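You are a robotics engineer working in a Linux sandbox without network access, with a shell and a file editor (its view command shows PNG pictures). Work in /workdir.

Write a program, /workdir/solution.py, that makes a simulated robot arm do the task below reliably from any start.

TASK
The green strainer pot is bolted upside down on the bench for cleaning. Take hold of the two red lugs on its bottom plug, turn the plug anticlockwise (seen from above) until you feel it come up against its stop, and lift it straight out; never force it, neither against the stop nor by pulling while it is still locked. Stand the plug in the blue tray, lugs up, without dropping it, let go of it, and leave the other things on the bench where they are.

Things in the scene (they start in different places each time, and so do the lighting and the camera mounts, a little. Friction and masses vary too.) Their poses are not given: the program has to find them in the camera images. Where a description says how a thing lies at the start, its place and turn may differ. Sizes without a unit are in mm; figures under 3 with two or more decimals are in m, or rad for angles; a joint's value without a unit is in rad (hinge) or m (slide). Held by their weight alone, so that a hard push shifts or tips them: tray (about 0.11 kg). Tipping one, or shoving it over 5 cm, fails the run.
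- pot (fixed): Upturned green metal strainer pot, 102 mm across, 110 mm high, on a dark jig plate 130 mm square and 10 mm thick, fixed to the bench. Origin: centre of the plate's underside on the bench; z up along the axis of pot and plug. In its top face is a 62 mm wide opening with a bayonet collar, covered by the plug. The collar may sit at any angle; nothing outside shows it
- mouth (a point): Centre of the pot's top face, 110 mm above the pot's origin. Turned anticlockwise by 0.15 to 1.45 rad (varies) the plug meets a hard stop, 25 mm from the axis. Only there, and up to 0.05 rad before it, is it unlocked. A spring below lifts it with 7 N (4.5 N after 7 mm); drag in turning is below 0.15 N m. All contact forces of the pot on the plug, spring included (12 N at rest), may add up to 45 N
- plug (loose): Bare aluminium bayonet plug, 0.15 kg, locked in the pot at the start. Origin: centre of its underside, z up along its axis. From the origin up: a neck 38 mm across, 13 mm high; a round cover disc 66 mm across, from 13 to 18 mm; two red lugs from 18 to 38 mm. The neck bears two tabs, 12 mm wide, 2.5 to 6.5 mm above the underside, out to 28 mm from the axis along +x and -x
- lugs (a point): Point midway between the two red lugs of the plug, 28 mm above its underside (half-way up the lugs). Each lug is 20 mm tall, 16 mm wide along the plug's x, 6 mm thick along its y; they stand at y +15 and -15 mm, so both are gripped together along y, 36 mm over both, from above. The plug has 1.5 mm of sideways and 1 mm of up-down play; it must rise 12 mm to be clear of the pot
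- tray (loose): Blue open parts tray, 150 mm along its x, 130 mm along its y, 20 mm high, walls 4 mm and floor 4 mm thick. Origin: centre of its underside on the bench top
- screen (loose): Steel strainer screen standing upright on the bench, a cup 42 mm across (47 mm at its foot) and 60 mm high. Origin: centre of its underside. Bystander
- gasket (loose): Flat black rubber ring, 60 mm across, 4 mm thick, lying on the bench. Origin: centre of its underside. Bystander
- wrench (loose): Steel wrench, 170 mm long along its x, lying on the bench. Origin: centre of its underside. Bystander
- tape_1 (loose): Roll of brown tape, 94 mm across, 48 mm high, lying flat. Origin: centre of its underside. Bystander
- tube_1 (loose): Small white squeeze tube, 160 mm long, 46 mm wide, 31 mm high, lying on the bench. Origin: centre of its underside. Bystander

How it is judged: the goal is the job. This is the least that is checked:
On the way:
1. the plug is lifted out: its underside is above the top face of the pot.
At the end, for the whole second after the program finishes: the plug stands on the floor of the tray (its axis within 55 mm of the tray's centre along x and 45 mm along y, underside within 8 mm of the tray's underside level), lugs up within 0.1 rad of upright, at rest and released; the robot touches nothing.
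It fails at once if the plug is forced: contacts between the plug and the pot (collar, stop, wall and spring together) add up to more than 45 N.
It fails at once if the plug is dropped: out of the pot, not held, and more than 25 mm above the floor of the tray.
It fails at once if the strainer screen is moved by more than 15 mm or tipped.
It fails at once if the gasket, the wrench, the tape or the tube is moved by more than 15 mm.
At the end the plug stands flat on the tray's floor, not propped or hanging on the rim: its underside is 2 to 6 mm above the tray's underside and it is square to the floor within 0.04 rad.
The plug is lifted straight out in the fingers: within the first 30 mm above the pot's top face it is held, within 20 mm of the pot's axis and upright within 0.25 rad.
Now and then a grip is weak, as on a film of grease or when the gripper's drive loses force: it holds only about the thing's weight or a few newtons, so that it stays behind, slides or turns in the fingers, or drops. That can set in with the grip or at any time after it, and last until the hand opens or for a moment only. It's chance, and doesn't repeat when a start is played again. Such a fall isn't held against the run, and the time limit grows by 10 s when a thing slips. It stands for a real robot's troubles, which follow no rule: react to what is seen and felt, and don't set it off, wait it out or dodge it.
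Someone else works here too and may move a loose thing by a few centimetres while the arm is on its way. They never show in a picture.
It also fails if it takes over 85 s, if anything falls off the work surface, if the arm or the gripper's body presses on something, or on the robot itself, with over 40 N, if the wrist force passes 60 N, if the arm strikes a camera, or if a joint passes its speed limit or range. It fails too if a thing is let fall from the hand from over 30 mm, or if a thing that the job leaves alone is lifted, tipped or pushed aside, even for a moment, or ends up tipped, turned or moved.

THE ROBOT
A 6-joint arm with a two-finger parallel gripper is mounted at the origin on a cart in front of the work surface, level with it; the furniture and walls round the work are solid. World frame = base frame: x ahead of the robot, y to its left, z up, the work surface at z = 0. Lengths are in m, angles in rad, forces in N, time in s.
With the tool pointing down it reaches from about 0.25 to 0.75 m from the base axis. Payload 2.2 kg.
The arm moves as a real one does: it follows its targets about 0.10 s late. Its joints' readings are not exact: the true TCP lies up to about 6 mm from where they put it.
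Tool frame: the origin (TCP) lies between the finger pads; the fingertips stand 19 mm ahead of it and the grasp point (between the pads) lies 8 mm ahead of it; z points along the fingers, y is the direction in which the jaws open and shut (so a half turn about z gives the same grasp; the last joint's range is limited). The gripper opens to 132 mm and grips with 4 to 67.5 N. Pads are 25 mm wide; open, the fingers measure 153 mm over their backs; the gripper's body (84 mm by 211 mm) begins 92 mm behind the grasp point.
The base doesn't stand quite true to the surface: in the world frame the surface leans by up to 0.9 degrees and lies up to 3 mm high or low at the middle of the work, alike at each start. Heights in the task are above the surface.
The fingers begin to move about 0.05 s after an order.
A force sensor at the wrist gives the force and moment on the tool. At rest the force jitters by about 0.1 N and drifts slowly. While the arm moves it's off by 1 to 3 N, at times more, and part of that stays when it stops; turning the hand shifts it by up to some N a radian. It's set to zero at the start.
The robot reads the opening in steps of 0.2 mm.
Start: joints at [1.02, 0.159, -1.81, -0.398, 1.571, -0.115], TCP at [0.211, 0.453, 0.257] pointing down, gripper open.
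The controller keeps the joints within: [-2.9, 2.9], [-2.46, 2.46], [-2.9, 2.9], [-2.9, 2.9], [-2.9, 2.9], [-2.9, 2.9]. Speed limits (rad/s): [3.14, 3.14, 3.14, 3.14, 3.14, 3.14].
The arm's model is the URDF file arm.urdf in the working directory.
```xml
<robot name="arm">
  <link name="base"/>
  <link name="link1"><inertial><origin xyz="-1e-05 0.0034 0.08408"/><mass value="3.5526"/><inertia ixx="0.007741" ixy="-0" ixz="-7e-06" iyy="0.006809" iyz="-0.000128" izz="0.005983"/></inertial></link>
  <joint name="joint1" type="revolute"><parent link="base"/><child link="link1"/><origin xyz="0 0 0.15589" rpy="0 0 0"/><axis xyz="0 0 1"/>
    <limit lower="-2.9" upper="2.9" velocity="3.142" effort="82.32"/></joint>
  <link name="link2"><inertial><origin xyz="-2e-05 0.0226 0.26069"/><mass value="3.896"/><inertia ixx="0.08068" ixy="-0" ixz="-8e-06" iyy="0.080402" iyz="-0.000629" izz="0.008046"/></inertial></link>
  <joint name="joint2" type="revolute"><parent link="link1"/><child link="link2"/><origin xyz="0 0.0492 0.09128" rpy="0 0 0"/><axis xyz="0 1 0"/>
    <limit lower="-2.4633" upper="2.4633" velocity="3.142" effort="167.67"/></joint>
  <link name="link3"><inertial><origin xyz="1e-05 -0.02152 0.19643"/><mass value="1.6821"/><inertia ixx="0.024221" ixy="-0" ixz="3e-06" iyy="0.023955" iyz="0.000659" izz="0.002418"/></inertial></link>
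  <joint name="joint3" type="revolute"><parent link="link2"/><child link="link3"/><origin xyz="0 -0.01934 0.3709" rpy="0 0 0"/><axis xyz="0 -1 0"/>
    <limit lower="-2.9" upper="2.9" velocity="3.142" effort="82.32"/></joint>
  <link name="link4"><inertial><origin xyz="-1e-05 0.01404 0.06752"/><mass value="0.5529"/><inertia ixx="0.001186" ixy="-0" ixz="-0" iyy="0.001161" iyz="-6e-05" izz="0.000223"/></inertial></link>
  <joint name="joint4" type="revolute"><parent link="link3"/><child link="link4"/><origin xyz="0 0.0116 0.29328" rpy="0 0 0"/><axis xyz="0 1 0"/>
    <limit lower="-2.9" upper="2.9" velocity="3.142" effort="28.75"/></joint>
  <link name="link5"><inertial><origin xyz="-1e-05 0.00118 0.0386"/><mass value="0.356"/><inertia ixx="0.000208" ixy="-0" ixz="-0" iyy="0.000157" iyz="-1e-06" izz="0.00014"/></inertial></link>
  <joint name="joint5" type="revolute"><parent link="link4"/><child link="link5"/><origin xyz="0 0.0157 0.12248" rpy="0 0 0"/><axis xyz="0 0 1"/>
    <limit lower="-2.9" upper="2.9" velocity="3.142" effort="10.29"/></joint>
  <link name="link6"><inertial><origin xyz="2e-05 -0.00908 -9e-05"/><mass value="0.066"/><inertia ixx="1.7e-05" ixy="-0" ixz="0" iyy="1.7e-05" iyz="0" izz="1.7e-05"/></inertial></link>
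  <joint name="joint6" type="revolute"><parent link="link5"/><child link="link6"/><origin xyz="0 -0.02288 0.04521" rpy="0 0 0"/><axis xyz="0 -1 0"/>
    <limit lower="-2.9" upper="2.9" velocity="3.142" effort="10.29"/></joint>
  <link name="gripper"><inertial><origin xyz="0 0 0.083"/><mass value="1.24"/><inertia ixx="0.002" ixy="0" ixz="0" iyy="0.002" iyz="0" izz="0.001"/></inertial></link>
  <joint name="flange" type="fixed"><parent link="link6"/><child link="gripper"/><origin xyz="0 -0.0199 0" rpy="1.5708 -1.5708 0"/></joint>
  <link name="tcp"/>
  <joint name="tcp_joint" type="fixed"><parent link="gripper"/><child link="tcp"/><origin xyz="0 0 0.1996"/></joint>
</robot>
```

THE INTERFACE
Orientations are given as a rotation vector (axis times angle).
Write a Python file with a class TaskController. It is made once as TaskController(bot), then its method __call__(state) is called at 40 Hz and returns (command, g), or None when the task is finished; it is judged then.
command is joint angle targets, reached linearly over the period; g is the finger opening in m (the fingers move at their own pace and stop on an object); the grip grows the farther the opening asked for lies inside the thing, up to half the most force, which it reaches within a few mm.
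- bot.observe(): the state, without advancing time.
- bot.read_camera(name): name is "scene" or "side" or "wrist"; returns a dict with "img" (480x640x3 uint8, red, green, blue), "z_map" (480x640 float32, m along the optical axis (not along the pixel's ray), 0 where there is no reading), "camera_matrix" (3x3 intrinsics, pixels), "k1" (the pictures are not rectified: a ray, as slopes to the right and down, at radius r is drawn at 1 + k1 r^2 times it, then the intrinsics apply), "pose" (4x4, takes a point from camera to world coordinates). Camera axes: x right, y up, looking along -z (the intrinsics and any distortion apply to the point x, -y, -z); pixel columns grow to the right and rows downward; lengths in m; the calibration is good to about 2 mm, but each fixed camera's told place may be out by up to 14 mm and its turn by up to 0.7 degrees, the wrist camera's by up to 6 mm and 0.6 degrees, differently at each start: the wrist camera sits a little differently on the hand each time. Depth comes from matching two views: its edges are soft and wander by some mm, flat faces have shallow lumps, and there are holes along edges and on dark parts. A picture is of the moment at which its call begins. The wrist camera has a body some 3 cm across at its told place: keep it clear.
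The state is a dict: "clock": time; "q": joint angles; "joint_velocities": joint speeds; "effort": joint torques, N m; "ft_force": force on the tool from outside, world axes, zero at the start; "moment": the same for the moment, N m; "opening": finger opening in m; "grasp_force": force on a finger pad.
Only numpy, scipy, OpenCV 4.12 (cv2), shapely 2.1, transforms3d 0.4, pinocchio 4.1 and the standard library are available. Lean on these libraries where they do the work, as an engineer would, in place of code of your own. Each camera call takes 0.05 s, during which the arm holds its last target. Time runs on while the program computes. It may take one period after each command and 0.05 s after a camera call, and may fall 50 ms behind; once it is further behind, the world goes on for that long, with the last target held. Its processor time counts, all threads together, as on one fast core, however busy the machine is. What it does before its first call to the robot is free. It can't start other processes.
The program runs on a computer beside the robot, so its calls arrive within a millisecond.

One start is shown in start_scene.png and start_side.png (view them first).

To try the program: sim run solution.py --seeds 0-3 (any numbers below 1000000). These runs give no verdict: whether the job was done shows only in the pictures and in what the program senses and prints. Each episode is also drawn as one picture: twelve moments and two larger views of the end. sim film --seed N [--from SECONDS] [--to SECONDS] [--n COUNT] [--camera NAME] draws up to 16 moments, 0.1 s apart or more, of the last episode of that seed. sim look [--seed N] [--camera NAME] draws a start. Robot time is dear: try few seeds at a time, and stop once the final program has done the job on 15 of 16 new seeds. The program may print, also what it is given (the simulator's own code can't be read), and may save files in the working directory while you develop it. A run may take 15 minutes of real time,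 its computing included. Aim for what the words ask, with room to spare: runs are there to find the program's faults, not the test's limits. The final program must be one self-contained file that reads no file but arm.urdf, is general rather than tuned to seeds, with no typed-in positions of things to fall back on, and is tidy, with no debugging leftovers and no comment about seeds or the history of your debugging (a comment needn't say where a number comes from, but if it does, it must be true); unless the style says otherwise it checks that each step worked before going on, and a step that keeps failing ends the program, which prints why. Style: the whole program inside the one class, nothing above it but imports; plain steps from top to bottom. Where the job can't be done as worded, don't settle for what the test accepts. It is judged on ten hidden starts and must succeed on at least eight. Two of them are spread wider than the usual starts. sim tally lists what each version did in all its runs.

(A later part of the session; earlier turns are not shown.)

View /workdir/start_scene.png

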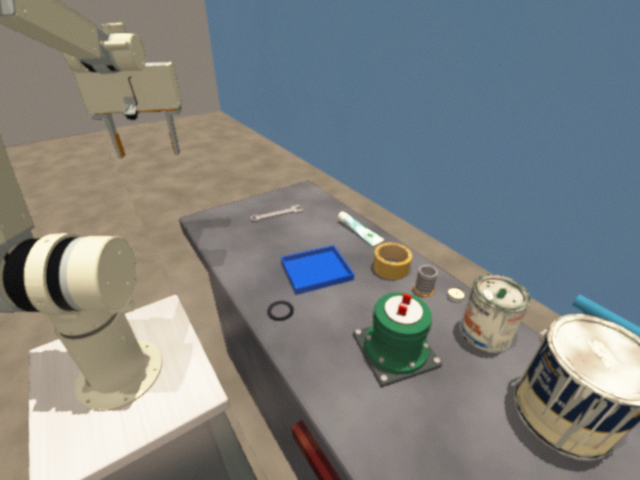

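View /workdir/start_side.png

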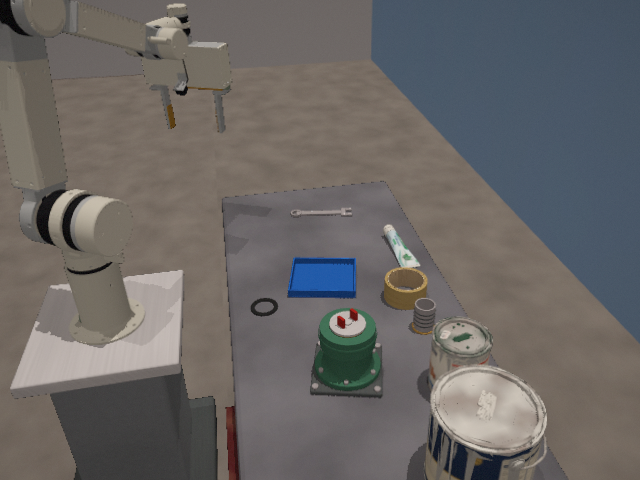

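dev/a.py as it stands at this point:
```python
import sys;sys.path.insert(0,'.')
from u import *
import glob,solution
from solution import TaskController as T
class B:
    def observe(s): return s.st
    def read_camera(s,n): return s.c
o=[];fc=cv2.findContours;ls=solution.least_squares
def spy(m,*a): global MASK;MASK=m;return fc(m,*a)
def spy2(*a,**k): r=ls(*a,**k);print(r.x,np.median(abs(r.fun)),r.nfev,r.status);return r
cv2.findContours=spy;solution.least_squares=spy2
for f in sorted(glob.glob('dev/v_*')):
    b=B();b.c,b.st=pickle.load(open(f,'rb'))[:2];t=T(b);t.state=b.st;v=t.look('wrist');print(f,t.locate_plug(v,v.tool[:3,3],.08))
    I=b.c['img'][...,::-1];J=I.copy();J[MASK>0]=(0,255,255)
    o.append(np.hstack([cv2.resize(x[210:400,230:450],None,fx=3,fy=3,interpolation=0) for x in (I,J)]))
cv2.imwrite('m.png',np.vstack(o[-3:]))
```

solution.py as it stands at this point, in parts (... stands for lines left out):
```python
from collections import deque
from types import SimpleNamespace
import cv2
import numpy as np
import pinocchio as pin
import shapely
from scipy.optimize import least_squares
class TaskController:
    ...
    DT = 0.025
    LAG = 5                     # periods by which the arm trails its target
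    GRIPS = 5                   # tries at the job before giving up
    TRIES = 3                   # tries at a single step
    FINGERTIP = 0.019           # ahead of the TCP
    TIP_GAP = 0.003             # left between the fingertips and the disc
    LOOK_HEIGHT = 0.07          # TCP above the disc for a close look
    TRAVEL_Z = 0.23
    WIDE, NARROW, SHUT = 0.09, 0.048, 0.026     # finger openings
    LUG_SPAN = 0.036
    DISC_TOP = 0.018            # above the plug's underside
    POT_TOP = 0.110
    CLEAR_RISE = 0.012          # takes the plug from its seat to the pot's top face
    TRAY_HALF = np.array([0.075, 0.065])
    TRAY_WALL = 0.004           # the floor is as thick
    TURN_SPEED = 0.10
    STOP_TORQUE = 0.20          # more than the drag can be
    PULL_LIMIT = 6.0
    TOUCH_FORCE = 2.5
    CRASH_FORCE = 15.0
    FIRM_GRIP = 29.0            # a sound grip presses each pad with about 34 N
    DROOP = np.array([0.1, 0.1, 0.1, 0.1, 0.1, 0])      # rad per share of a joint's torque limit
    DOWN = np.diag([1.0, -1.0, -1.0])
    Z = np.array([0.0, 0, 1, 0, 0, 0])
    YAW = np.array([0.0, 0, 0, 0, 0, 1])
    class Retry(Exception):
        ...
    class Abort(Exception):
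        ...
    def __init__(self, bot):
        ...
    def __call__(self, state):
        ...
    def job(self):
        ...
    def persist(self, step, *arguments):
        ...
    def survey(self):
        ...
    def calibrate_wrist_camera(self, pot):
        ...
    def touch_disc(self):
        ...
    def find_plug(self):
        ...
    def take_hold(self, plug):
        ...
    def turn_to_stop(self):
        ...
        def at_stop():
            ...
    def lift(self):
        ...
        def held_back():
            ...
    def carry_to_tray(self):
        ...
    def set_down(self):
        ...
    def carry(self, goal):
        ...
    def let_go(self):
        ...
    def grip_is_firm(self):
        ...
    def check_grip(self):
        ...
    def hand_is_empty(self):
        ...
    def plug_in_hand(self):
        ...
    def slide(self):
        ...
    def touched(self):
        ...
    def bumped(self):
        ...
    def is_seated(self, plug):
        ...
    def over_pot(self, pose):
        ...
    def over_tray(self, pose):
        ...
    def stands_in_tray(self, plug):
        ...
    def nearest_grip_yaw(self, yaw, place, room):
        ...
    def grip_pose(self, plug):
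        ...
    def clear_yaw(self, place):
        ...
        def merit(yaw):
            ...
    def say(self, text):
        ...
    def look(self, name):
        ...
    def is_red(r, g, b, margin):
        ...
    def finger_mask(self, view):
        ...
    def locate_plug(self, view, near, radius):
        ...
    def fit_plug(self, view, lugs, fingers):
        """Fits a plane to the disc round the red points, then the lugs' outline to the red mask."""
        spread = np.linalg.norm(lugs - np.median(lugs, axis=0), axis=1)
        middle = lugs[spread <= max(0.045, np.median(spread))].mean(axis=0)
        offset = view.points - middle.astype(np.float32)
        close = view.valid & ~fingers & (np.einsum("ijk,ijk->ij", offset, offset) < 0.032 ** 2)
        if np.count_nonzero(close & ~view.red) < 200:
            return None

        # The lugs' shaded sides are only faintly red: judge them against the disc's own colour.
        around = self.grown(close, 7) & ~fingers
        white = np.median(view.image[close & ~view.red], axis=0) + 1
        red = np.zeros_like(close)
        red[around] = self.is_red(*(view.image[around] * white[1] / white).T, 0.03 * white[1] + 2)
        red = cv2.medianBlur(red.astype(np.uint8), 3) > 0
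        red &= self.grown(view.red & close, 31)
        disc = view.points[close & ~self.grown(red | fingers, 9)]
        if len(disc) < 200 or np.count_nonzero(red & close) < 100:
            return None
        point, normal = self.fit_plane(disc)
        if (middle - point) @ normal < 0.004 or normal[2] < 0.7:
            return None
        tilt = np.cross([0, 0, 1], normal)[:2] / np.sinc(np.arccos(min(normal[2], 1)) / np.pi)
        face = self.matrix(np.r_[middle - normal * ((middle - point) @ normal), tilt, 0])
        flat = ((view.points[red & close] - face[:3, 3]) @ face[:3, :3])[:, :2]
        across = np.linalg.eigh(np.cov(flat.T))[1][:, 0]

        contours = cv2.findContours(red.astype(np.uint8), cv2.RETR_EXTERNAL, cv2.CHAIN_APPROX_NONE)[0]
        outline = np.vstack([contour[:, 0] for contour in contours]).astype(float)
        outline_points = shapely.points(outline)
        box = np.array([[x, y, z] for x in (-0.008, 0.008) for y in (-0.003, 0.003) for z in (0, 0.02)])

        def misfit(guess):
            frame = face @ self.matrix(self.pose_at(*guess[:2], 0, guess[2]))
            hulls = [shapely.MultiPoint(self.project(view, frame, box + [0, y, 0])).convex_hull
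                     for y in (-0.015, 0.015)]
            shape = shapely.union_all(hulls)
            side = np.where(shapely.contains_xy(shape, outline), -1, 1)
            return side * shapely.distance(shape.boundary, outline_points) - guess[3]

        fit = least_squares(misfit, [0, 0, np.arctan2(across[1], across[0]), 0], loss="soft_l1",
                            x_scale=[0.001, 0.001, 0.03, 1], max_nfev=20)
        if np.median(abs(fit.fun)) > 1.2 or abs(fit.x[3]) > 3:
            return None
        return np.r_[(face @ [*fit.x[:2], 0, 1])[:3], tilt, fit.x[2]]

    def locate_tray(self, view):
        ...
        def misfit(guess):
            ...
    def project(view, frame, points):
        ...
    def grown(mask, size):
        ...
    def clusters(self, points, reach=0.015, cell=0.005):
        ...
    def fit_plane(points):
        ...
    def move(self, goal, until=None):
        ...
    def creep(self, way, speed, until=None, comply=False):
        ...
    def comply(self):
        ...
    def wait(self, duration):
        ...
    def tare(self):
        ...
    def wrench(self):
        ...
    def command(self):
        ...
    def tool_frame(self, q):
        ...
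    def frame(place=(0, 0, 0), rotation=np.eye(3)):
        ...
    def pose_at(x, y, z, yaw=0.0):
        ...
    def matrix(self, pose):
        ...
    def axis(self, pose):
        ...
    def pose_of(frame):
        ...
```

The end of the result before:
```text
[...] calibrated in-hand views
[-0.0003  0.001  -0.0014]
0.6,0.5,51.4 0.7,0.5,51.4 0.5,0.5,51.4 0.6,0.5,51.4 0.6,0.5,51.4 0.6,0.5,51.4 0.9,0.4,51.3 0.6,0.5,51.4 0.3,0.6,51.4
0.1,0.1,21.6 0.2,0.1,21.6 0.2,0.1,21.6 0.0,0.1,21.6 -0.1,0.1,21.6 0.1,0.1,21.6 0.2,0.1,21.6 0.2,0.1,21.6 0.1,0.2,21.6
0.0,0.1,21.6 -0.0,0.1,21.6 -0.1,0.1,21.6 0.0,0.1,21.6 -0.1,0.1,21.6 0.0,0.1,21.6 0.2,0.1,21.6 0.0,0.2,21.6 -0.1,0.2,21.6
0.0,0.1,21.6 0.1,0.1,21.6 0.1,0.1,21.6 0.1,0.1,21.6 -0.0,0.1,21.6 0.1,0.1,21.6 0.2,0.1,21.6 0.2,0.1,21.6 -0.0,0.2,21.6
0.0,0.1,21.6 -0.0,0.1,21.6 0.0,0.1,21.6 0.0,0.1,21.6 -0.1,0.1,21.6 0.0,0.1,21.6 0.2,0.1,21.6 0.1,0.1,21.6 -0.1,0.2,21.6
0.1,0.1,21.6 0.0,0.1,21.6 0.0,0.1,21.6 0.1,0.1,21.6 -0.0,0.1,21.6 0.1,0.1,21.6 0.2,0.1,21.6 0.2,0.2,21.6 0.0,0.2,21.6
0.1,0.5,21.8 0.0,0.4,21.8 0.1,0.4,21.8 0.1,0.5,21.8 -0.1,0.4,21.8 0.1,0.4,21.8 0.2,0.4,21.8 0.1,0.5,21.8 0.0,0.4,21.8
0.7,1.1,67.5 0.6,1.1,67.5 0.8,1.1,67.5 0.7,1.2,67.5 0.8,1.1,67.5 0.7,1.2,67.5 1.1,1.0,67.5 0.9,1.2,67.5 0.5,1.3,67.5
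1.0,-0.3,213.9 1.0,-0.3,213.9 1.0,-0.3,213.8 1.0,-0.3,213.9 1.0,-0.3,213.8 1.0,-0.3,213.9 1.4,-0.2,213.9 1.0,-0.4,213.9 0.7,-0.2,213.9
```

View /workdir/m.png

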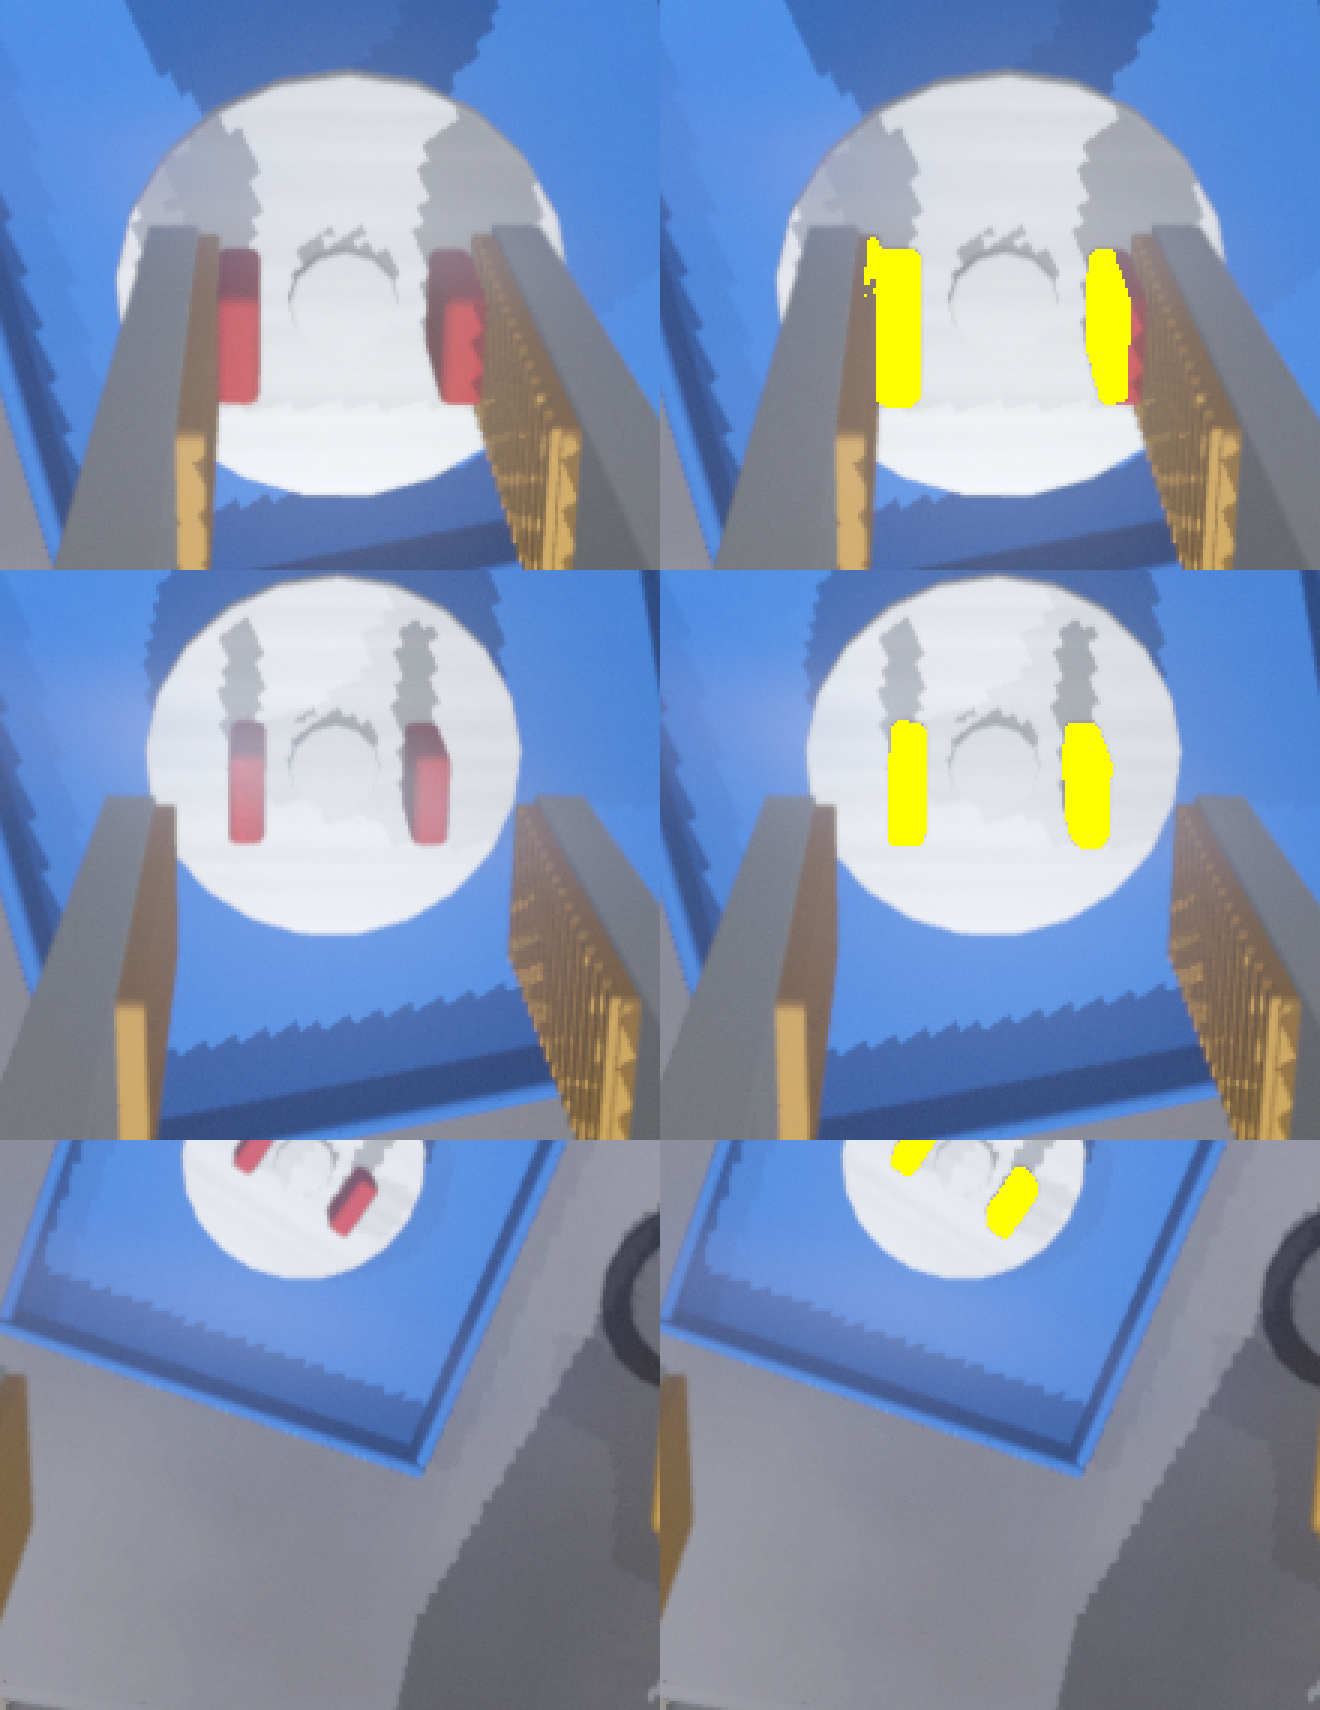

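```bash
cd /workdir; python3 - <<'E'
s=open('solution.py').read()
def rep(a,b):
    global s
    assert s.count(a)==1,(s.count(a),a)
    s=s.replace(a,b)
i=s.index('        contours = cv2.findC');j=s.index('        outline_points')
s=s[:i]+'''        edge = red & self.grown(~red, 3) & ~self.grown(fingers, 5)
        outline = np.argwhere(edge)[:, ::-1].astype(float)
        if len(outline) < 30:
            return None
'''+s[j:]
rep("np.median(abs(fit.fun)) > 1.2","np.median(abs(fit.fun)) > 1.5")
open('solution.py','w').write(s)
E
python3 dev/st.py > dev/o.txt; grep -c None dev/o.txt; cut -c1-150 dev/o.txt | sed -n '2,20p;25,40p'; grep -q None dev/o.txt || sim run solution.py --seeds 200-215
```

```text
6
[ 0.4637  0.0495  0.115  -1.2636] 0.00/0.000 0.08/0.001 0.08/0.002 0.00/0.000 0.01/0.000 0.03/0.002 0.05/0.001 0.06/0.003 0.06/0.002 0.020
[ 0.4638  0.0488  0.1153 -1.2587] 0.00/0.000 0.07/0.001 0.04/0.001 0.01/0.001 0.00/0.000 0.01/0.000 0.03/0.001 0.09/0.001 0.05/0.001 0.021
[ 0.4656  0.0555  0.1155 -1.26  ] 0.00/0.000 0.15/0.007 0.04/0.002 0.02/0.002 0.02/0.006 0.03/0.006 0.18/0.013 0.15/0.010 0.12/0.000 0.024
[ 0.4709  0.047   0.1153 -1.2549] 0.00/0.000 0.03/0.001 0.09/0.002 0.03/0.001 0.01/0.001 0.00/0.000 0.02/0.002 0.02/0.003 0.09/0.001 0.023
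[ 0.4809 -0.1202  0.1142  2.6836] 0.00/0.000 0.03/0.002 0.04/0.003 0.03/0.002 0.02/0.000 0.02/0.001 0.09/0.008 0.08/0.003 0.23/0.004 0.021
[ 0.481  -0.1206  0.1141  2.6838] 0.00/0.000 0.01/0.001 0.03/0.000 0.00/0.000 0.02/0.000 0.01/0.000 0.02/0.001 0.10/0.003 0.09/0.003 0.022
[ 0.4877 -0.122   0.1142  2.6809] 0.00/0.000 0.01/0.000 0.02/0.001 0.02/0.001 0.02/0.001 0.01/0.000 0.04/0.000 0.08/0.000 0.15/0.000 0.026
[ 0.4796 -0.1272  0.1141  2.6849] 0.00/0.000 0.04/0.001 0.09/0.001 0.01/0.001 0.01/0.000 0.01/0.001 0.12/0.001 0.10/0.009 0.08/0.000 0.021
[ 0.4305 -0.1956  0.1133 -0.9291] 0.00/0.000 0.05/0.002 0.04/0.000 0.02/0.001 0.02/0.000 0.03/0.001 0.32/0.005 0.02/0.009 0.14/0.004 0.021
[ 0.4487 -0.1756  0.1121  2.6504] 0.00/0.000 0.07/0.002 0.05/0.001 0.01/0.000 0.02/0.000 0.02/0.001 0.09/0.003 0.53/0.016 0.13/0.003 0.026
[ 0.428  -0.1943  0.1137 -0.9231] 0.00/0.000 0.09/0.022 0.03/0.017 0.02/0.003 0.03/0.005 0.05/0.010 0.32/0.005 0.05/0.003 0.32/0.020 0.028
[ 0.4277 -0.1945  0.1138 -0.9207] 0.00/0.000 0.15/0.003 0.09/0.003 0.01/0.001 0.10/0.003 None 0.22/0.002 0.06/0.003 0.14/0.006 0.027
[ 0.4277 -0.196   0.1139  2.6828] 0.00/0.000 0.09/0.003 0.02/0.002 0.02/0.001 0.02/0.001 None 0.26/0.004 0.17/0.001 0.20/0.005 0.029
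[ 0.4279 -0.1956  0.1167  2.6766] None 0.00/0.000 0.03/0.001 0.02/0.002 0.14/0.005 None 0.25/0.000 0.06/0.001 0.28/0.002 0.028
[ 0.4281 -0.1948  0.1237  2.6782] None 0.00/0.000 0.04/0.000 0.05/0.002 0.10/0.000 None 0.18/0.002 0.02/0.001 0.25/0.003 0.027
[ 0.4282 -0.1961  0.1393  2.677 ] 0.00/0.000 0.04/0.000 0.01/0.001 0.03/0.000 0.02/0.000 None 0.09/0.001 0.06/0.002 0.17/0.005 0.025
[0.4428 0.0831 0.0544 2.7518] None 0.00/0.000 0.04/0.002 0.09/0.001 0.18/0.003 None 0.09/0.002 None 0.18/0.000 0.030
[0.4427 0.0825 0.0219 2.7449] 0.00/0.000 0.07/0.008 0.10/0.005 0.03/0.001 0.13/0.000 0.04/0.001 0.48/0.003 0.12/0.015 0.22/0.020 0.023
[0.4434 0.0833 0.0213 2.7457] 0.00/0.000 0.04/0.002 0.04/0.001 0.07/0.000 0.06/0.000 0.07/0.001 0.36/0.000 0.04/0.006 0.32/0.004 0.018
calibrated in-hand views
[-0.0003  0.0014 -0.0014]
0.6,0.1,51.3 0.6,0.1,51.4 0.5,0.1,51.4 0.5,0.1,51.4 0.6,0.1,51.4 0.5,0.1,51.4 0.8,-0.0,51.3 0.5,0.1,51.4 0.3,0.2,51.4
-0.1,0.1,21.6 0.0,0.1,21.6 -0.1,0.1,21.6 -0.1,0.0,21.6 -0.1,0.1,21.6 -0.1,0.0,21.6 0.1,0.0,21.6 0.1,0.0,21.6 -0.0,0.2,21.6
-0.1,0.1,21.6 -0.1,0.1,21.6 -0.1,0.1,21.6 -0.0,0.1,21.6 -0.2,0.1,21.6 -0.0,0.1,21.6 0.2,0.0,21.6 -0.1,0.0,21.6 -0.2,0.2,21.6
-0.1,0.0,21.6 -0.1,0.1,21.6 -0.1,0.1,21.6 0.0,0.0,21.6 -0.2,0.1,21.6 0.0,0.1,21.6 0.2,0.1,21.6 0.1,0.1,21.6 -0.2,0.2,21.6
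-0.1,0.0,21.6 -0.1,0.1,21.6 -0.1,0.1,21.6 -0.1,0.0,21.6 -0.2,0.1,21.6 -0.0,0.1,21.6 0.1,0.0,21.6 0.0,0.1,21.6 -0.1,0.2,21.6
0.0,0.1,21.6 -0.1,0.1,21.6 -0.1,0.1,21.6 0.0,0.1,21.6 -0.1,0.1,21.6 0.0,0.1,21.6 0.1,0.1,21.6 0.1,0.1,21.6 -0.0,0.2,21.6
-0.0,0.5,21.8 -0.1,0.5,21.8 -0.1,0.5,21.8 -0.1,0.5,21.8 -0.2,0.5,21.8 -0.1,0.5,21.8 0.1,0.5,21.8 0.1,0.5,21.8 -0.2,0.6,21.8
0.6,0.7,67.5 0.5,0.8,67.5 0.7,0.7,67.5 0.6,0.8,67.5 0.7,0.7,67.5 0.6,0.8,67.5 1.1,0.6,67.5 0.7,0.8,67.5 0.4,0.9,67.5
1.0,-0.7,213.9 1.0,-0.7,213.9 1.0,-0.7,213.8 0.9,-0.7,213.9 0.9,-0.7,213.8 0.9,-0.7,213.9 1.3,-0.7,213.9 1.0,-0.7,213.9 0.7,-0.7,213.9
```

```bash
cd /workdir; python3 dev/a.py
```

```text
[-0.0007 -0.0005 -0.9231 -0.789 ] 0.4331570719870849 8 2
dev/v_127.pkl [ 0.428  -0.1943  0.1137  0.0147 -0.0124 -0.9231]
Traceback (most recent call last):
  File "/workdir/dev/a.py", line 14, in <module>
    I=b.c['img'][...,::-1];J=I.copy();J[MASK>0]=(0,255,255)
                                        ^^^^
NameError: name 'MASK' is not defined
```

```bash
cd /workdir; sed -i 's/;J\[MASK>0\]=(0,255,255)//; s/print(r.x,/print(a[1],r.x,/' dev/a.py; python3 dev/a.py
```

```text
[0, 0, np.float64(-0.9405488397367436), 0] [-0.0007 -0.0005 -0.9231 -0.789 ] 0.4331570719870849 8 2
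dev/v_127.pkl [ 0.428  -0.1943  0.1137  0.0147 -0.0124 -0.9231]
[0, 0, np.float64(-0.9363189496835594), 0] [-0.0033  0.0002 -0.9207 -0.914 ] 0.3471397471102601 12 2
dev/v_159.pkl [ 0.4277 -0.1945  0.1138  0.015  -0.0147 -0.9207]
[0, 0, np.float64(2.668671222979823), 0] [-0.0034 -0.0028  2.6828 -0.9705] 0.39266138205853873 11 2
dev/v_215.pkl [ 0.4277 -0.196   0.1139  0.0158 -0.0124  2.6828]
[0, 0, np.float64(2.6620218873862695), 0] [ 0.0011  0.0116  2.6983 21.0283] 0.9245917572624798 18 2
dev/v_231.pkl None
[0, 0, np.float64(2.6603693875841543), 0] [ 0.0011  0.0116  2.6986 21.0217] 0.945027655006724 20 2
dev/v_242.pkl None
[0, 0, np.float64(2.644937859961452), 0] [-0.0036 -0.0024  2.677  -1.0101] 0.4559619851764706 10 2
dev/v_251.pkl [ 0.4282 -0.1961  0.1393  0.0167 -0.0147  2.677 ]
[0, 0, np.float64(2.6882459999211035), 0] [ 0.0006  0.011   2.7775 20.9341] 0.8293137607689509 20 0
dev/v_286.pkl None
[0, 0, np.float64(2.7353753156948453), 0] [ 0.0001  0.0004  2.7449 -0.8172] 0.5485080098164627 7 2
dev/v_336.pkl [ 0.4427  0.0825  0.0219  0.0148 -0.0074  2.7449]
[0, 0, np.float64(2.734488211772053), 0] [-0.0004  0.0006  2.7457 -0.7358] 0.34069400507459013 7 2
dev/v_357.pkl [ 0.4434  0.0833  0.0213  0.0063 -0.0055  2.7457]
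```

```bash
cd /workdir; python3 - <<'E'
s=open('solution.py').read()
i=s.index('        fit = least_squares(misfit, [0, 0,');j=s.index('        return np.r_[(face')
s=s[:i]+'''        # Fitted are x, y, yaw and the pixels by which the mask's edge lies outside the lugs.
        limits = np.array([0.02, 0.02, np.inf, 2.0])
        fit = least_squares(misfit, [0, 0, np.arctan2(across[1], across[0]), 0], loss="soft_l1",
                            bounds=(-limits, limits), x_scale=[0.001, 0.001, 0.03, 0.2], max_nfev=30)
        if np.median(abs(fit.fun)) > 1.2:
            return None
'''+s[j:]
open('solution.py','w').write(s)
E
python3 dev/st.py > dev/o.txt; grep -c None dev/o.txt; cut -c1-150 dev/o.txt | sed -n '2,20p'; grep -q None dev/o.txt || sim run solution.py --seeds 200-215 | grep -v drawn
```

```text
5
[ 0.4637  0.0495  0.115  -1.2636] 0.00/0.000 0.08/0.001 0.08/0.002 0.00/0.000 0.01/0.000 0.03/0.002 0.05/0.001 0.06/0.003 0.06/0.002 0.021
[ 0.4639  0.0488  0.1153 -1.2588] 0.00/0.000 0.07/0.000 0.05/0.001 0.01/0.000 0.01/0.000 0.01/0.000 0.03/0.001 0.08/0.001 0.05/0.001 0.024
[ 0.4656  0.0555  0.1155 -1.264 ] 0.00/0.000 0.16/0.003 0.05/0.001 0.01/0.001 0.03/0.003 0.03/0.001 0.17/0.009 0.17/0.006 0.12/0.004 0.025
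[ 0.4709  0.0469  0.1153 -1.2558] 0.00/0.000 0.03/0.001 0.10/0.003 0.02/0.001 0.01/0.001 0.01/0.001 0.04/0.004 0.01/0.002 0.10/0.002 0.025
[ 0.4809 -0.1202  0.1142  2.6834] 0.00/0.000 0.03/0.002 0.04/0.003 0.03/0.002 0.02/0.000 0.02/0.001 0.09/0.008 0.09/0.003 0.23/0.004 0.023
[ 0.481  -0.1206  0.1141  2.6838] 0.00/0.000 0.01/0.001 0.03/0.000 0.00/0.000 0.02/0.000 0.01/0.000 0.02/0.001 0.10/0.003 0.08/0.002 0.024
[ 0.4877 -0.122   0.1142  2.6809] 0.00/0.000 0.01/0.000 0.02/0.001 0.02/0.001 0.02/0.001 0.01/0.000 0.04/0.000 0.08/0.000 0.15/0.000 0.024
[ 0.4796 -0.1272  0.1141  2.6849] 0.00/0.000 0.04/0.001 0.09/0.001 0.01/0.001 0.01/0.000 0.01/0.001 0.12/0.001 0.10/0.009 0.08/0.000 0.022
[ 0.4305 -0.1956  0.1133 -0.9291] 0.00/0.000 0.04/0.002 0.03/0.000 0.01/0.001 0.02/0.000 0.03/0.000 0.32/0.005 0.02/0.009 0.15/0.003 0.024
[ 0.4487 -0.1756  0.1121  2.6504] 0.00/0.000 0.07/0.002 0.05/0.001 0.01/0.000 0.02/0.000 0.02/0.001 0.09/0.003 0.53/0.016 0.13/0.003 0.025
[ 0.428  -0.1943  0.1137 -0.9229] 0.00/0.000 0.09/0.022 0.05/0.018 0.02/0.003 0.03/0.005 0.05/0.002 0.28/0.012 0.05/0.002 0.29/0.010 0.024
[ 0.4277 -0.1945  0.1138 -0.9207] 0.00/0.000 0.12/0.003 0.09/0.003 0.01/0.001 0.10/0.003 0.02/0.001 0.22/0.002 0.06/0.003 0.14/0.006 0.028
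[ 0.4277 -0.196   0.1139  2.6828] 0.00/0.000 0.09/0.003 0.02/0.002 0.01/0.001 0.02/0.001 None 0.26/0.004 0.17/0.001 0.20/0.005 0.026
[ 0.4279 -0.1956  0.1167  2.6766] None 0.00/0.000 0.03/0.001 0.02/0.002 0.14/0.005 None 0.28/0.001 0.06/0.001 0.28/0.002 0.025
[ 0.4281 -0.1948  0.1237  2.6782] None 0.00/0.000 0.04/0.000 0.05/0.002 0.10/0.000 None 0.18/0.002 0.02/0.001 0.25/0.003 0.027
[ 0.4282 -0.1961  0.1393  2.677 ] 0.00/0.000 0.04/0.000 0.01/0.001 0.03/0.000 0.02/0.000 None 0.11/0.000 0.06/0.002 0.17/0.005 0.030
[0.4428 0.0831 0.0544 2.7518] None 0.00/0.000 0.04/0.002 0.09/0.001 0.14/0.002 None 0.17/0.002 None None 0.054
[0.4427 0.0825 0.0219 2.7449] 0.00/0.000 0.07/0.008 0.10/0.005 0.02/0.000 0.13/0.000 0.04/0.001 0.48/0.003 0.10/0.011 0.22/0.020 0.023
[0.4434 0.0833 0.0213 2.7457] 0.00/0.000 0.04/0.002 0.04/0.001 0.07/0.000 0.06/0.000 0.07/0.001 0.36/0.000 0.04/0.006 0.32/0.004 0.019
```

```bash
cd /workdir; python3 - <<'E'
s=open('solution.py').read()
def rep(a,b):
    global s
    assert s.count(a)==1,(s.count(a),a)
    s=s.replace(a,b)
rep('''        across = np.linalg.eigh(np.cov(flat.T))[1][:, 0]
''','''        axes = np.linalg.eigh(np.cov(flat.T))[1]
        centre = axes @ np.percentile(flat @ axes, [3, 97], axis=0).mean(axis=0)
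        yaw = np.arctan2(axes[1, 0], axes[0, 0])
''')
rep("[0, 0, np.arctan2(across[1], across[0]), 0]","[*centre, yaw, 0]")
rep("np.array([0.02, 0.02, np.inf, 2.0])","np.array([np.inf, np.inf, np.inf, 2.0])")
open('solution.py','w').write(s)
E
python3 dev/st.py > dev/o.txt; grep -c None dev/o.txt; cut -c1-150 dev/o.txt | sed -n '11,20p'; grep -q None dev/o.txt || sim run solution.py --seeds 200-215 | grep -v drawn
```

```text
0
[ 0.4487 -0.1756  0.1121  2.6504] 0.00/0.000 0.07/0.002 0.05/0.001 0.01/0.000 0.02/0.000 0.02/0.001 0.09/0.003 0.53/0.016 0.13/0.003 0.021
[ 0.428  -0.1943  0.1137 -0.9229] 0.00/0.000 0.07/0.023 0.05/0.018 0.03/0.011 0.04/0.013 0.05/0.009 0.26/0.013 0.05/0.002 0.33/0.019 0.024
[ 0.4277 -0.1945  0.1138 -0.9207] 0.00/0.000 0.15/0.003 0.09/0.003 0.01/0.001 0.10/0.003 0.02/0.001 0.22/0.002 0.06/0.003 0.14/0.006 0.025
[ 0.4277 -0.196   0.1139  2.6828] 0.00/0.000 0.09/0.003 0.02/0.002 0.01/0.001 0.02/0.001 0.02/0.000 0.26/0.004 0.17/0.001 0.20/0.005 0.026
[ 0.4278 -0.1956  0.1166  2.6804] 0.00/0.000 0.10/0.004 0.12/0.003 0.08/0.002 0.03/0.000 0.02/0.001 0.37/0.005 0.13/0.005 0.20/0.006 0.024
[ 0.428  -0.1947  0.1237  2.6812] 0.00/0.000 0.08/0.003 0.12/0.003 0.03/0.001 0.03/0.003 0.06/0.001 0.26/0.005 0.06/0.002 0.19/0.006 0.024
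[ 0.4282 -0.1961  0.1393  2.6773] 0.00/0.000 0.06/0.001 0.02/0.002 0.01/0.000 0.05/0.001 0.01/0.001 0.09/0.000 0.09/0.002 0.19/0.005 0.024
[0.4427 0.0831 0.0544 2.7534] 0.00/0.000 0.07/0.002 0.03/0.004 0.03/0.001 0.04/0.001 0.06/0.003 0.23/0.003 0.37/0.002 0.12/0.002 0.024
[0.4427 0.0825 0.0219 2.7449] 0.00/0.000 0.06/0.007 0.10/0.005 0.02/0.000 0.13/0.000 0.04/0.002 0.48/0.003 0.13/0.017 0.22/0.020 0.023
[0.4434 0.0833 0.0213 2.7457] 0.00/0.000 0.04/0.002 0.04/0.001 0.07/0.000 0.06/0.000 0.07/0.001 0.36/0.000 0.04/0.006 0.31/0.004 0.020
seed 200: ran (35.0 s, 0.05 s of it while the program computed)
  peaks (forces smoothed over 0.04 s; joint_speed as a share of its limit): {'wrist_N': 8.13, 'joint_speed': 0.67}
  printed:
    20.8 s: felt the stop after 0.66 rad
    33.6 s: the plug stands in the tray
seed 201: ran (41.6 s)
  peaks (forces smoothed over 0.04 s; joint_speed as a share of its limit): {'wrist_N': 7.39, 'joint_speed': 0.67}
  printed:
    27.9 s: felt the stop after 1.39 rad
    40.2 s: the plug stands in the tray
seed 202: ran (46.18 s)
  peaks (forces smoothed over 0.04 s; joint_speed as a share of its limit): {'wrist_N': 7.5, 'joint_speed': 0.67}
  printed:
    13.6 s: taking a new grip: poor grip (3 N at 36.1 mm)
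    32.0 s: felt the stop after 1.29 rad
    44.8 s: the plug stands in the tray
seed 203: ran (39.35 s, 0.05 s of it while the program computed)
  peaks (forces smoothed over 0.04 s; joint_speed as a share of its limit): {'wrist_N': 6.91, 'joint_speed': 0.67}; upsets: ['tray was moved 23 mm at 31.0 s']
  printed:
    25.4 s: felt the stop after 1.17 rad
    38.0 s: the plug stands in the tray
seed 204: ran (39.43 s)
  peaks (forces smoothed over 0.04 s; joint_speed as a share of its limit): {'wrist_N': 7.3, 'joint_speed': 0.67}
  printed:
    25.7 s: felt the stop after 1.19 rad
    38.0 s: the plug stands in the tray
seed 205: ran (41.23 s)
  peaks (forces smoothed over 0.04 s; joint_speed as a share of its limit): {'wrist_N': 7.05, 'joint_speed': 0.67}; upsets: ['tray was moved 21 mm at 32.9 s']
  printed:
    27.2 s: felt the stop after 1.24 rad
    39.8 s: the plug stands in the tray
seed 206: ran (40.98 s)
  peaks (forces smoothed over 0.04 s; joint_speed as a share of its limit): {'wrist_N': 7.14, 'joint_speed': 0.67}; upsets: ['tray was moved 22 mm at 32.7 s']
  printed:
    27.1 s: felt the stop after 1.29 rad
    39.6 s: the plug stands in the tray
seed 207: ran (41.68 s)
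  peaks (forces smoothed over 0.04 s; joint_speed as a share of its limit): {'wrist_N': 7.25, 'joint_speed': 0.67}; upsets: ['tray was moved 16 mm at 33.1 s']
  printed:
    27.8 s: felt the stop after 1.32 rad
    40.3 s: the plug stands in the tray
seed 208: ran (34.85 s)
  peaks (forces smoothed over 0.04 s; joint_speed as a share of its limit): {'wrist_N': 8.43, 'joint_speed': 0.67}
  printed:
    20.9 s: felt the stop after 0.57 rad
    33.5 s: the plug stands in the tray
seed 209: ran (42.8 s)
  peaks (forces smoothed over 0.04 s; joint_speed as a share of its limit): {'wrist_N': 5.86, 'joint_speed': 0.67}
  printed:
    23.8 s: felt the stop after 0.76 rad
    24.1 s: taking a new grip: the spring pushes the plug through the grip
    41.4 s: the plug stands in the tray
seed 210: ran (38.83 s)
  peaks (forces smoothed over 0.04 s; joint_speed as a share of its limit): {'wrist_N': 6.71, 'joint_speed': 0.67}; upsets: ['tray was moved 23 mm at 30.4 s']
  printed:
    24.8 s: felt the stop after 0.85 rad
    37.4 s: the plug stands in the tray
seed 211: ran (38.1 s)
  peaks (forces smoothed over 0.04 s; joint_speed as a share of its limit): {'wrist_N': 6.56, 'joint_speed': 0.67}; upsets: ['tray was moved 22 mm at 29.8 s']
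  printed:
    24.1 s: felt the stop after 0.95 rad
    36.7 s: the plug stands in the tray
seed 212: ran (40.98 s)
  peaks (forces smoothed over 0.04 s; joint_speed as a share of its limit): {'wrist_N': 7.15, 'joint_speed': 0.67}
  printed:
    27.1 s: felt the stop after 1.05 rad
    39.6 s: the plug stands in the tray
seed 213: ran (33.27 s)
  peaks (forces smoothed over 0.04 s; joint_speed as a share of its limit): {'wrist_N': 6.54, 'joint_speed': 0.67}
  printed:
    19.6 s: felt the stop after 0.43 rad
    31.9 s: the plug stands in the tray
seed 214: ran (38.58 s)
  peaks (forces smoothed over 0.04 s; joint_speed as a share of its limit): {'wrist_N': 7.84, 'joint_speed': 0.67}; upsets: ['tray was moved 24 mm at 10.9 s']
  printed:
    24.9 s: felt the stop after 0.99 rad
    37.2 s: the plug stands in the tray
seed 215: ran (35.03 s)
  peaks (forces smoothed over 0.04 s; joint_speed as a share of its limit): {'wrist_N': 6.96, 'joint_speed': 0.67}; upsets: ['tray was moved 25 mm at 26.6 s']
  printed:
    21.3 s: felt the stop after 0.66 rad
    33.6 s: the plug stands in the tray
16 run
```

```bash
cd /workdir; python3 - <<'E'
import cv2,glob,numpy as np
I=[]
for s in range(200,216):
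    im=cv2.imread(glob.glob(f'pics/film_*_{s}.png')[0])[675:];I.append(cv2.resize(im,(660,248),interpolation=cv2.INTER_AREA))
I+=[I[0]*0]*2
cv2.imwrite('m.png',np.vstack([np.hstack(I[i:i+3]) for i in range(0,18,3)]))
E
sim tally; sed -n '/-- seeing/,/def locate_tray/p' solution.py; grep -n -i 'seed\|debug\|pickle' solution.py
```

View /workdir/m.png

```text
version 1, dev/p0.py: 1 runs, on seeds 2; peak wrist force 0 N, highest fall 0 mm, largest shift of a thing to be left alone 0 mm
version 2, dev/p1.py: 2 runs, on seeds 0-1; peak wrist force 1 N, highest fall 0 mm, largest shift of a thing to be left alone 0 mm
version 3, dev/t.py: 1 runs, on seeds 0; peak wrist force 20 N, highest fall 0 mm, largest shift of a thing to be left alone 0 mm
version 4, dev/t.py: 9 runs, on seeds 0-8; peak wrist force 8 N, highest fall 0 mm, largest shift of a thing to be left alone 0 mm
version 5, dev/t.py: 6 runs, on seeds 0-5; peak wrist force 8 N, highest fall 118 mm, largest shift of a thing to be left alone 0 mm
version 6, dev/t.py: 3 runs, on seeds 0,6-7; peak wrist force 13 N, highest fall 0 mm, largest shift of a thing to be left alone 0 mm
version 7, solution.py: 16 runs, on seeds 100-115; peak wrist force 8 N, highest fall 0 mm, largest shift of a thing to be left alone 0 mm
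version 8, dev/t.py: 2 runs, on seeds 103,106; peak wrist force 1 N, highest fall 0 mm, largest shift of a thing to be left alone 0 mm
version 9, dev/t.py: 2 runs, on seeds 103,106; peak wrist force 7 N, highest fall 0 mm, largest shift of a thing to be left alone 0 mm
version 10, dev/t.py: 1 runs, on seeds 106; peak wrist force 7 N, highest fall 0 mm, largest shift of a thing to be left alone 0 mm
version 11, solution.py as it stands: 16 runs, on seeds 200-215; peak wrist force 8 N, highest fall 0 mm, largest shift of a thing to be left alone 0 mm
    # ---------------------------------------------------------------- seeing

    def look(self, name):
        """Takes a picture; returns its points in the bench frame and its colour masks."""
        tool = self.tool_frame(np.array(self.bot.observe()["q"]))
        shot = self.bot.read_camera(name)
        intrinsics, k1 = shot["camera_matrix"], shot["k1"]
        if name not in self.rays:
            pixels = np.dstack(np.meshgrid(np.arange(640.0), np.arange(480.0)))
            slopes = cv2.undistortPoints(pixels.reshape(-1, 1, 2), intrinsics, np.array([k1, 0, 0, 0]))
            rays = np.dstack([slopes.reshape(480, 640, 2), np.ones((480, 640))]) * [1, -1, -1]
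            self.rays[name] = rays.astype(np.float32)
        camera = self.level @ shot["pose"] @ (self.wrist_fix if name == "wrist" else np.eye(4))
        r, g, b = cv2.split(shot["img"].astype(np.int16))     # differences between them survive glare
        return SimpleNamespace(
            tool=tool, camera=camera, intrinsics=intrinsics, k1=k1, image=shot["img"],
            points=cv2.transform(self.rays[name] * shot["z_map"][..., None], camera[:3]),
            valid=shot["z_map"] > 0, red=self.is_red(r, g, b, 15 + g // 8),
            green=(g - r > 10 + r // 8) & (g > b), blue=(b - r > 20 + r // 3) & (b - g > 10))

    @staticmethod
    def is_red(r, g, b, margin):
        """Red by more than `margin`, and not orange."""
        return (r - g > margin) & (2 * (g - b) < r - g)

    def finger_mask(self, view):
        """The pixels of a wrist picture that the fingers cover."""
        mask = np.zeros(view.valid.shape, np.uint8)
        inner = self.state["opening"] / 2
        finger = np.array([[x, y, z] for x in (-0.014, 0.014) for y in (inner, inner + 0.012)
                           for z in (-0.05, self.FINGERTIP)])
        for side in (-1, 1):
            corners = self.project(view, view.tool, finger * [1, side, 1])
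            cv2.fillConvexPoly(mask, cv2.convexHull(corners.round().astype(np.int32)), 1)
        sideways = cv2.transform(view.points, np.linalg.inv(view.tool)[1:2])
        between = view.valid & (abs(sideways) < inner - 0.0005)
        return (mask > 0) & ~between

    def locate_plug(self, view, near, radius):
        """The pose of the plug within `radius` of `near`, or None if it is not seen lugs up."""
        fingers = self.finger_mask(view)
        red = view.points[view.red & view.valid & ~fingers]
        red = red[np.linalg.norm(red[:, :2] - near[:2], axis=1) < radius]
        for lugs in self.clusters(red, reach=0.035)[:3]:
            plug = self.fit_plug(view, lugs, fingers)
            if plug is not None:
                return plug
        return None

    def fit_plug(self, view, lugs, fingers):
        """Fits a plane to the disc round the red points, then the lugs' outline to the red mask."""
        spread = np.linalg.norm(lugs - np.median(lugs, axis=0), axis=1)
        middle = lugs[spread <= max(0.045, np.median(spread))].mean(axis=0)
        offset = view.points - middle.astype(np.float32)
        close = view.valid & ~fingers & (np.einsum("ijk,ijk->ij", offset, offset) < 0.032 ** 2)
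        if np.count_nonzero(close & ~view.red) < 200:
            return None

        # The lugs' shaded sides are only faintly red: judge them against the disc's own colour.
        around = self.grown(close, 7) & ~fingers
        white = np.median(view.image[close & ~view.red], axis=0) + 1
        red = np.zeros_like(close)
        red[around] = self.is_red(*(view.image[around] * white[1] / white).T, 0.03 * white[1] + 2)
        red = cv2.medianBlur(red.astype(np.uint8), 3) > 0
        red &= self.grown(view.red & close, 31)
        disc = view.points[close & ~self.grown(red | fingers, 9)]
        if len(disc) < 200 or np.count_nonzero(red & close) < 100:
            return None
        point, normal = self.fit_plane(disc)
        if (middle - point) @ normal < 0.004 or normal[2] < 0.7:
            return None
        tilt = np.cross([0, 0, 1], normal)[:2] / np.sinc(np.arccos(min(normal[2], 1)) / np.pi)
        face = self.matrix(np.r_[middle - normal * ((middle - point) @ normal), tilt, 0])
        flat = ((view.points[red & close] - face[:3, 3]) @ face[:3, :3])[:, :2]
        axes = np.linalg.eigh(np.cov(flat.T))[1]
        centre = axes @ np.percentile(flat @ axes, [3, 97], axis=0).mean(axis=0)
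        yaw = np.arctan2(axes[1, 0], axes[0, 0])

        edge = red & self.grown(~red, 3) & ~self.grown(fingers, 5)
        outline = np.argwhere(edge)[:, ::-1].astype(float)
        if len(outline) < 30:
            return None
        outline_points = shapely.points(outline)
        box = np.array([[x, y, z] for x in (-0.008, 0.008) for y in (-0.003, 0.003) for z in (0, 0.02)])

        def misfit(guess):
            frame = face @ self.matrix(self.pose_at(*guess[:2], 0, guess[2]))
            hulls = [shapely.MultiPoint(self.project(view, frame, box + [0, y, 0])).convex_hull
                     for y in (-0.015, 0.015)]
            shape = shapely.union_all(hulls)
            side = np.where(shapely.contains_xy(shape, outline), -1, 1)
            return side * shapely.distance(shape.boundary, outline_points) - guess[3]

        # Fitted are x, y, yaw and the pixels by which the mask's edge lies outside the lugs.
        limits = np.array([np.inf, np.inf, np.inf, 2.0])
        fit = least_squares(misfit, [*centre, yaw, 0], loss="soft_l1",
                            bounds=(-limits, limits), x_scale=[0.001, 0.001, 0.03, 0.2], max_nfev=30)
        if np.median(abs(fit.fun)) > 1.2:
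            return None
        return np.r_[(face @ [*fit.x[:2], 0, 1])[:3], tilt, fit.x[2]]

    def locate_tray(self, view):
```

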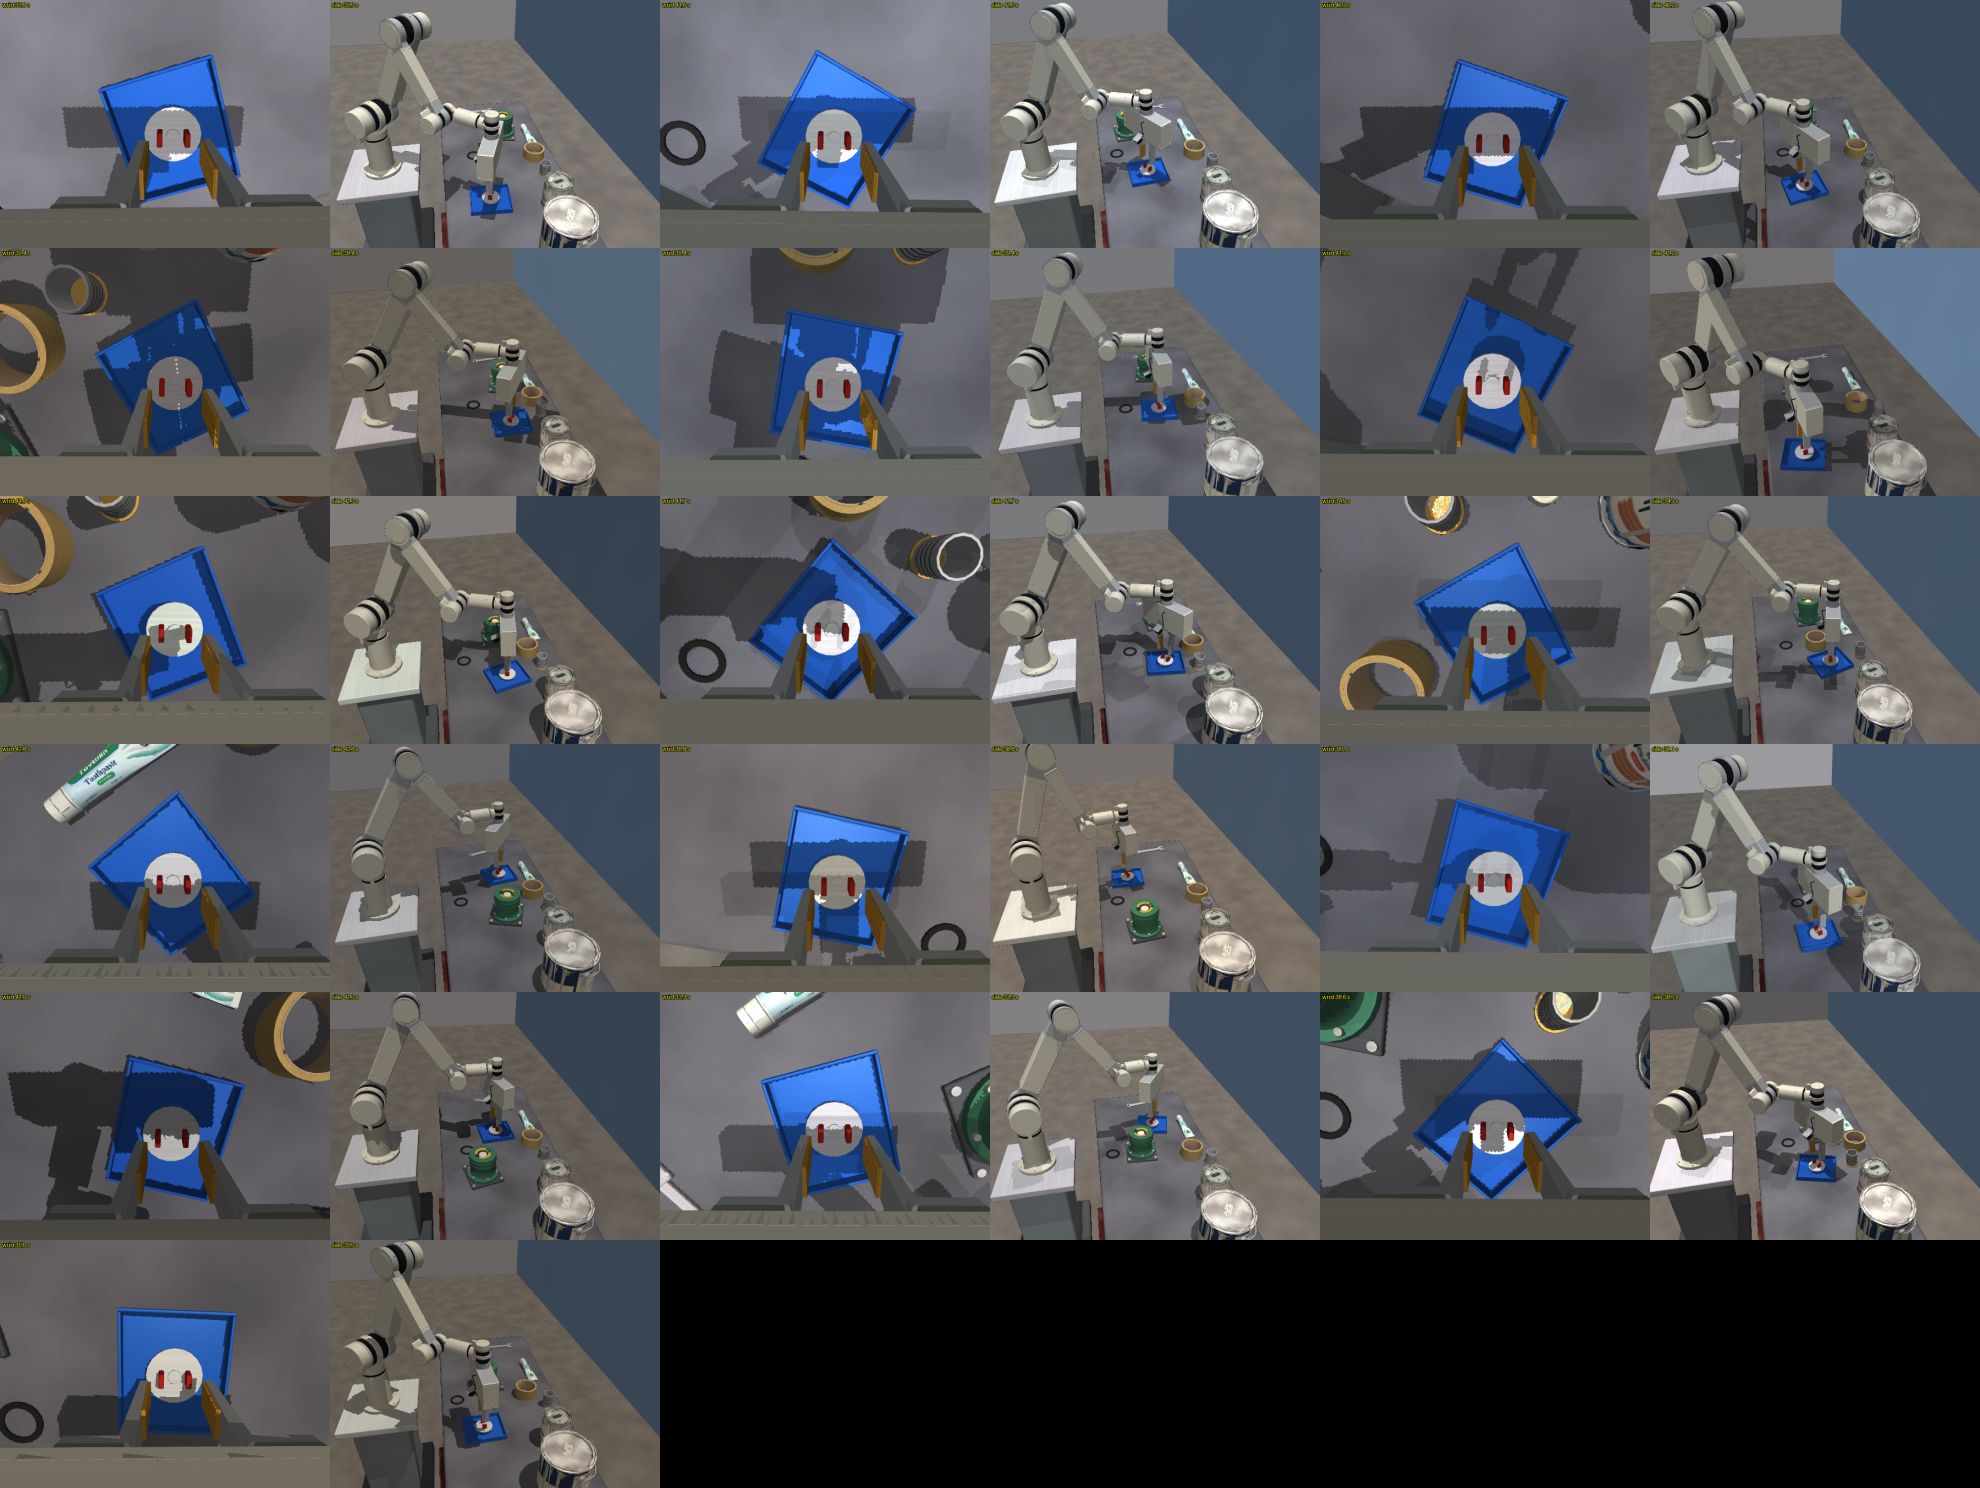

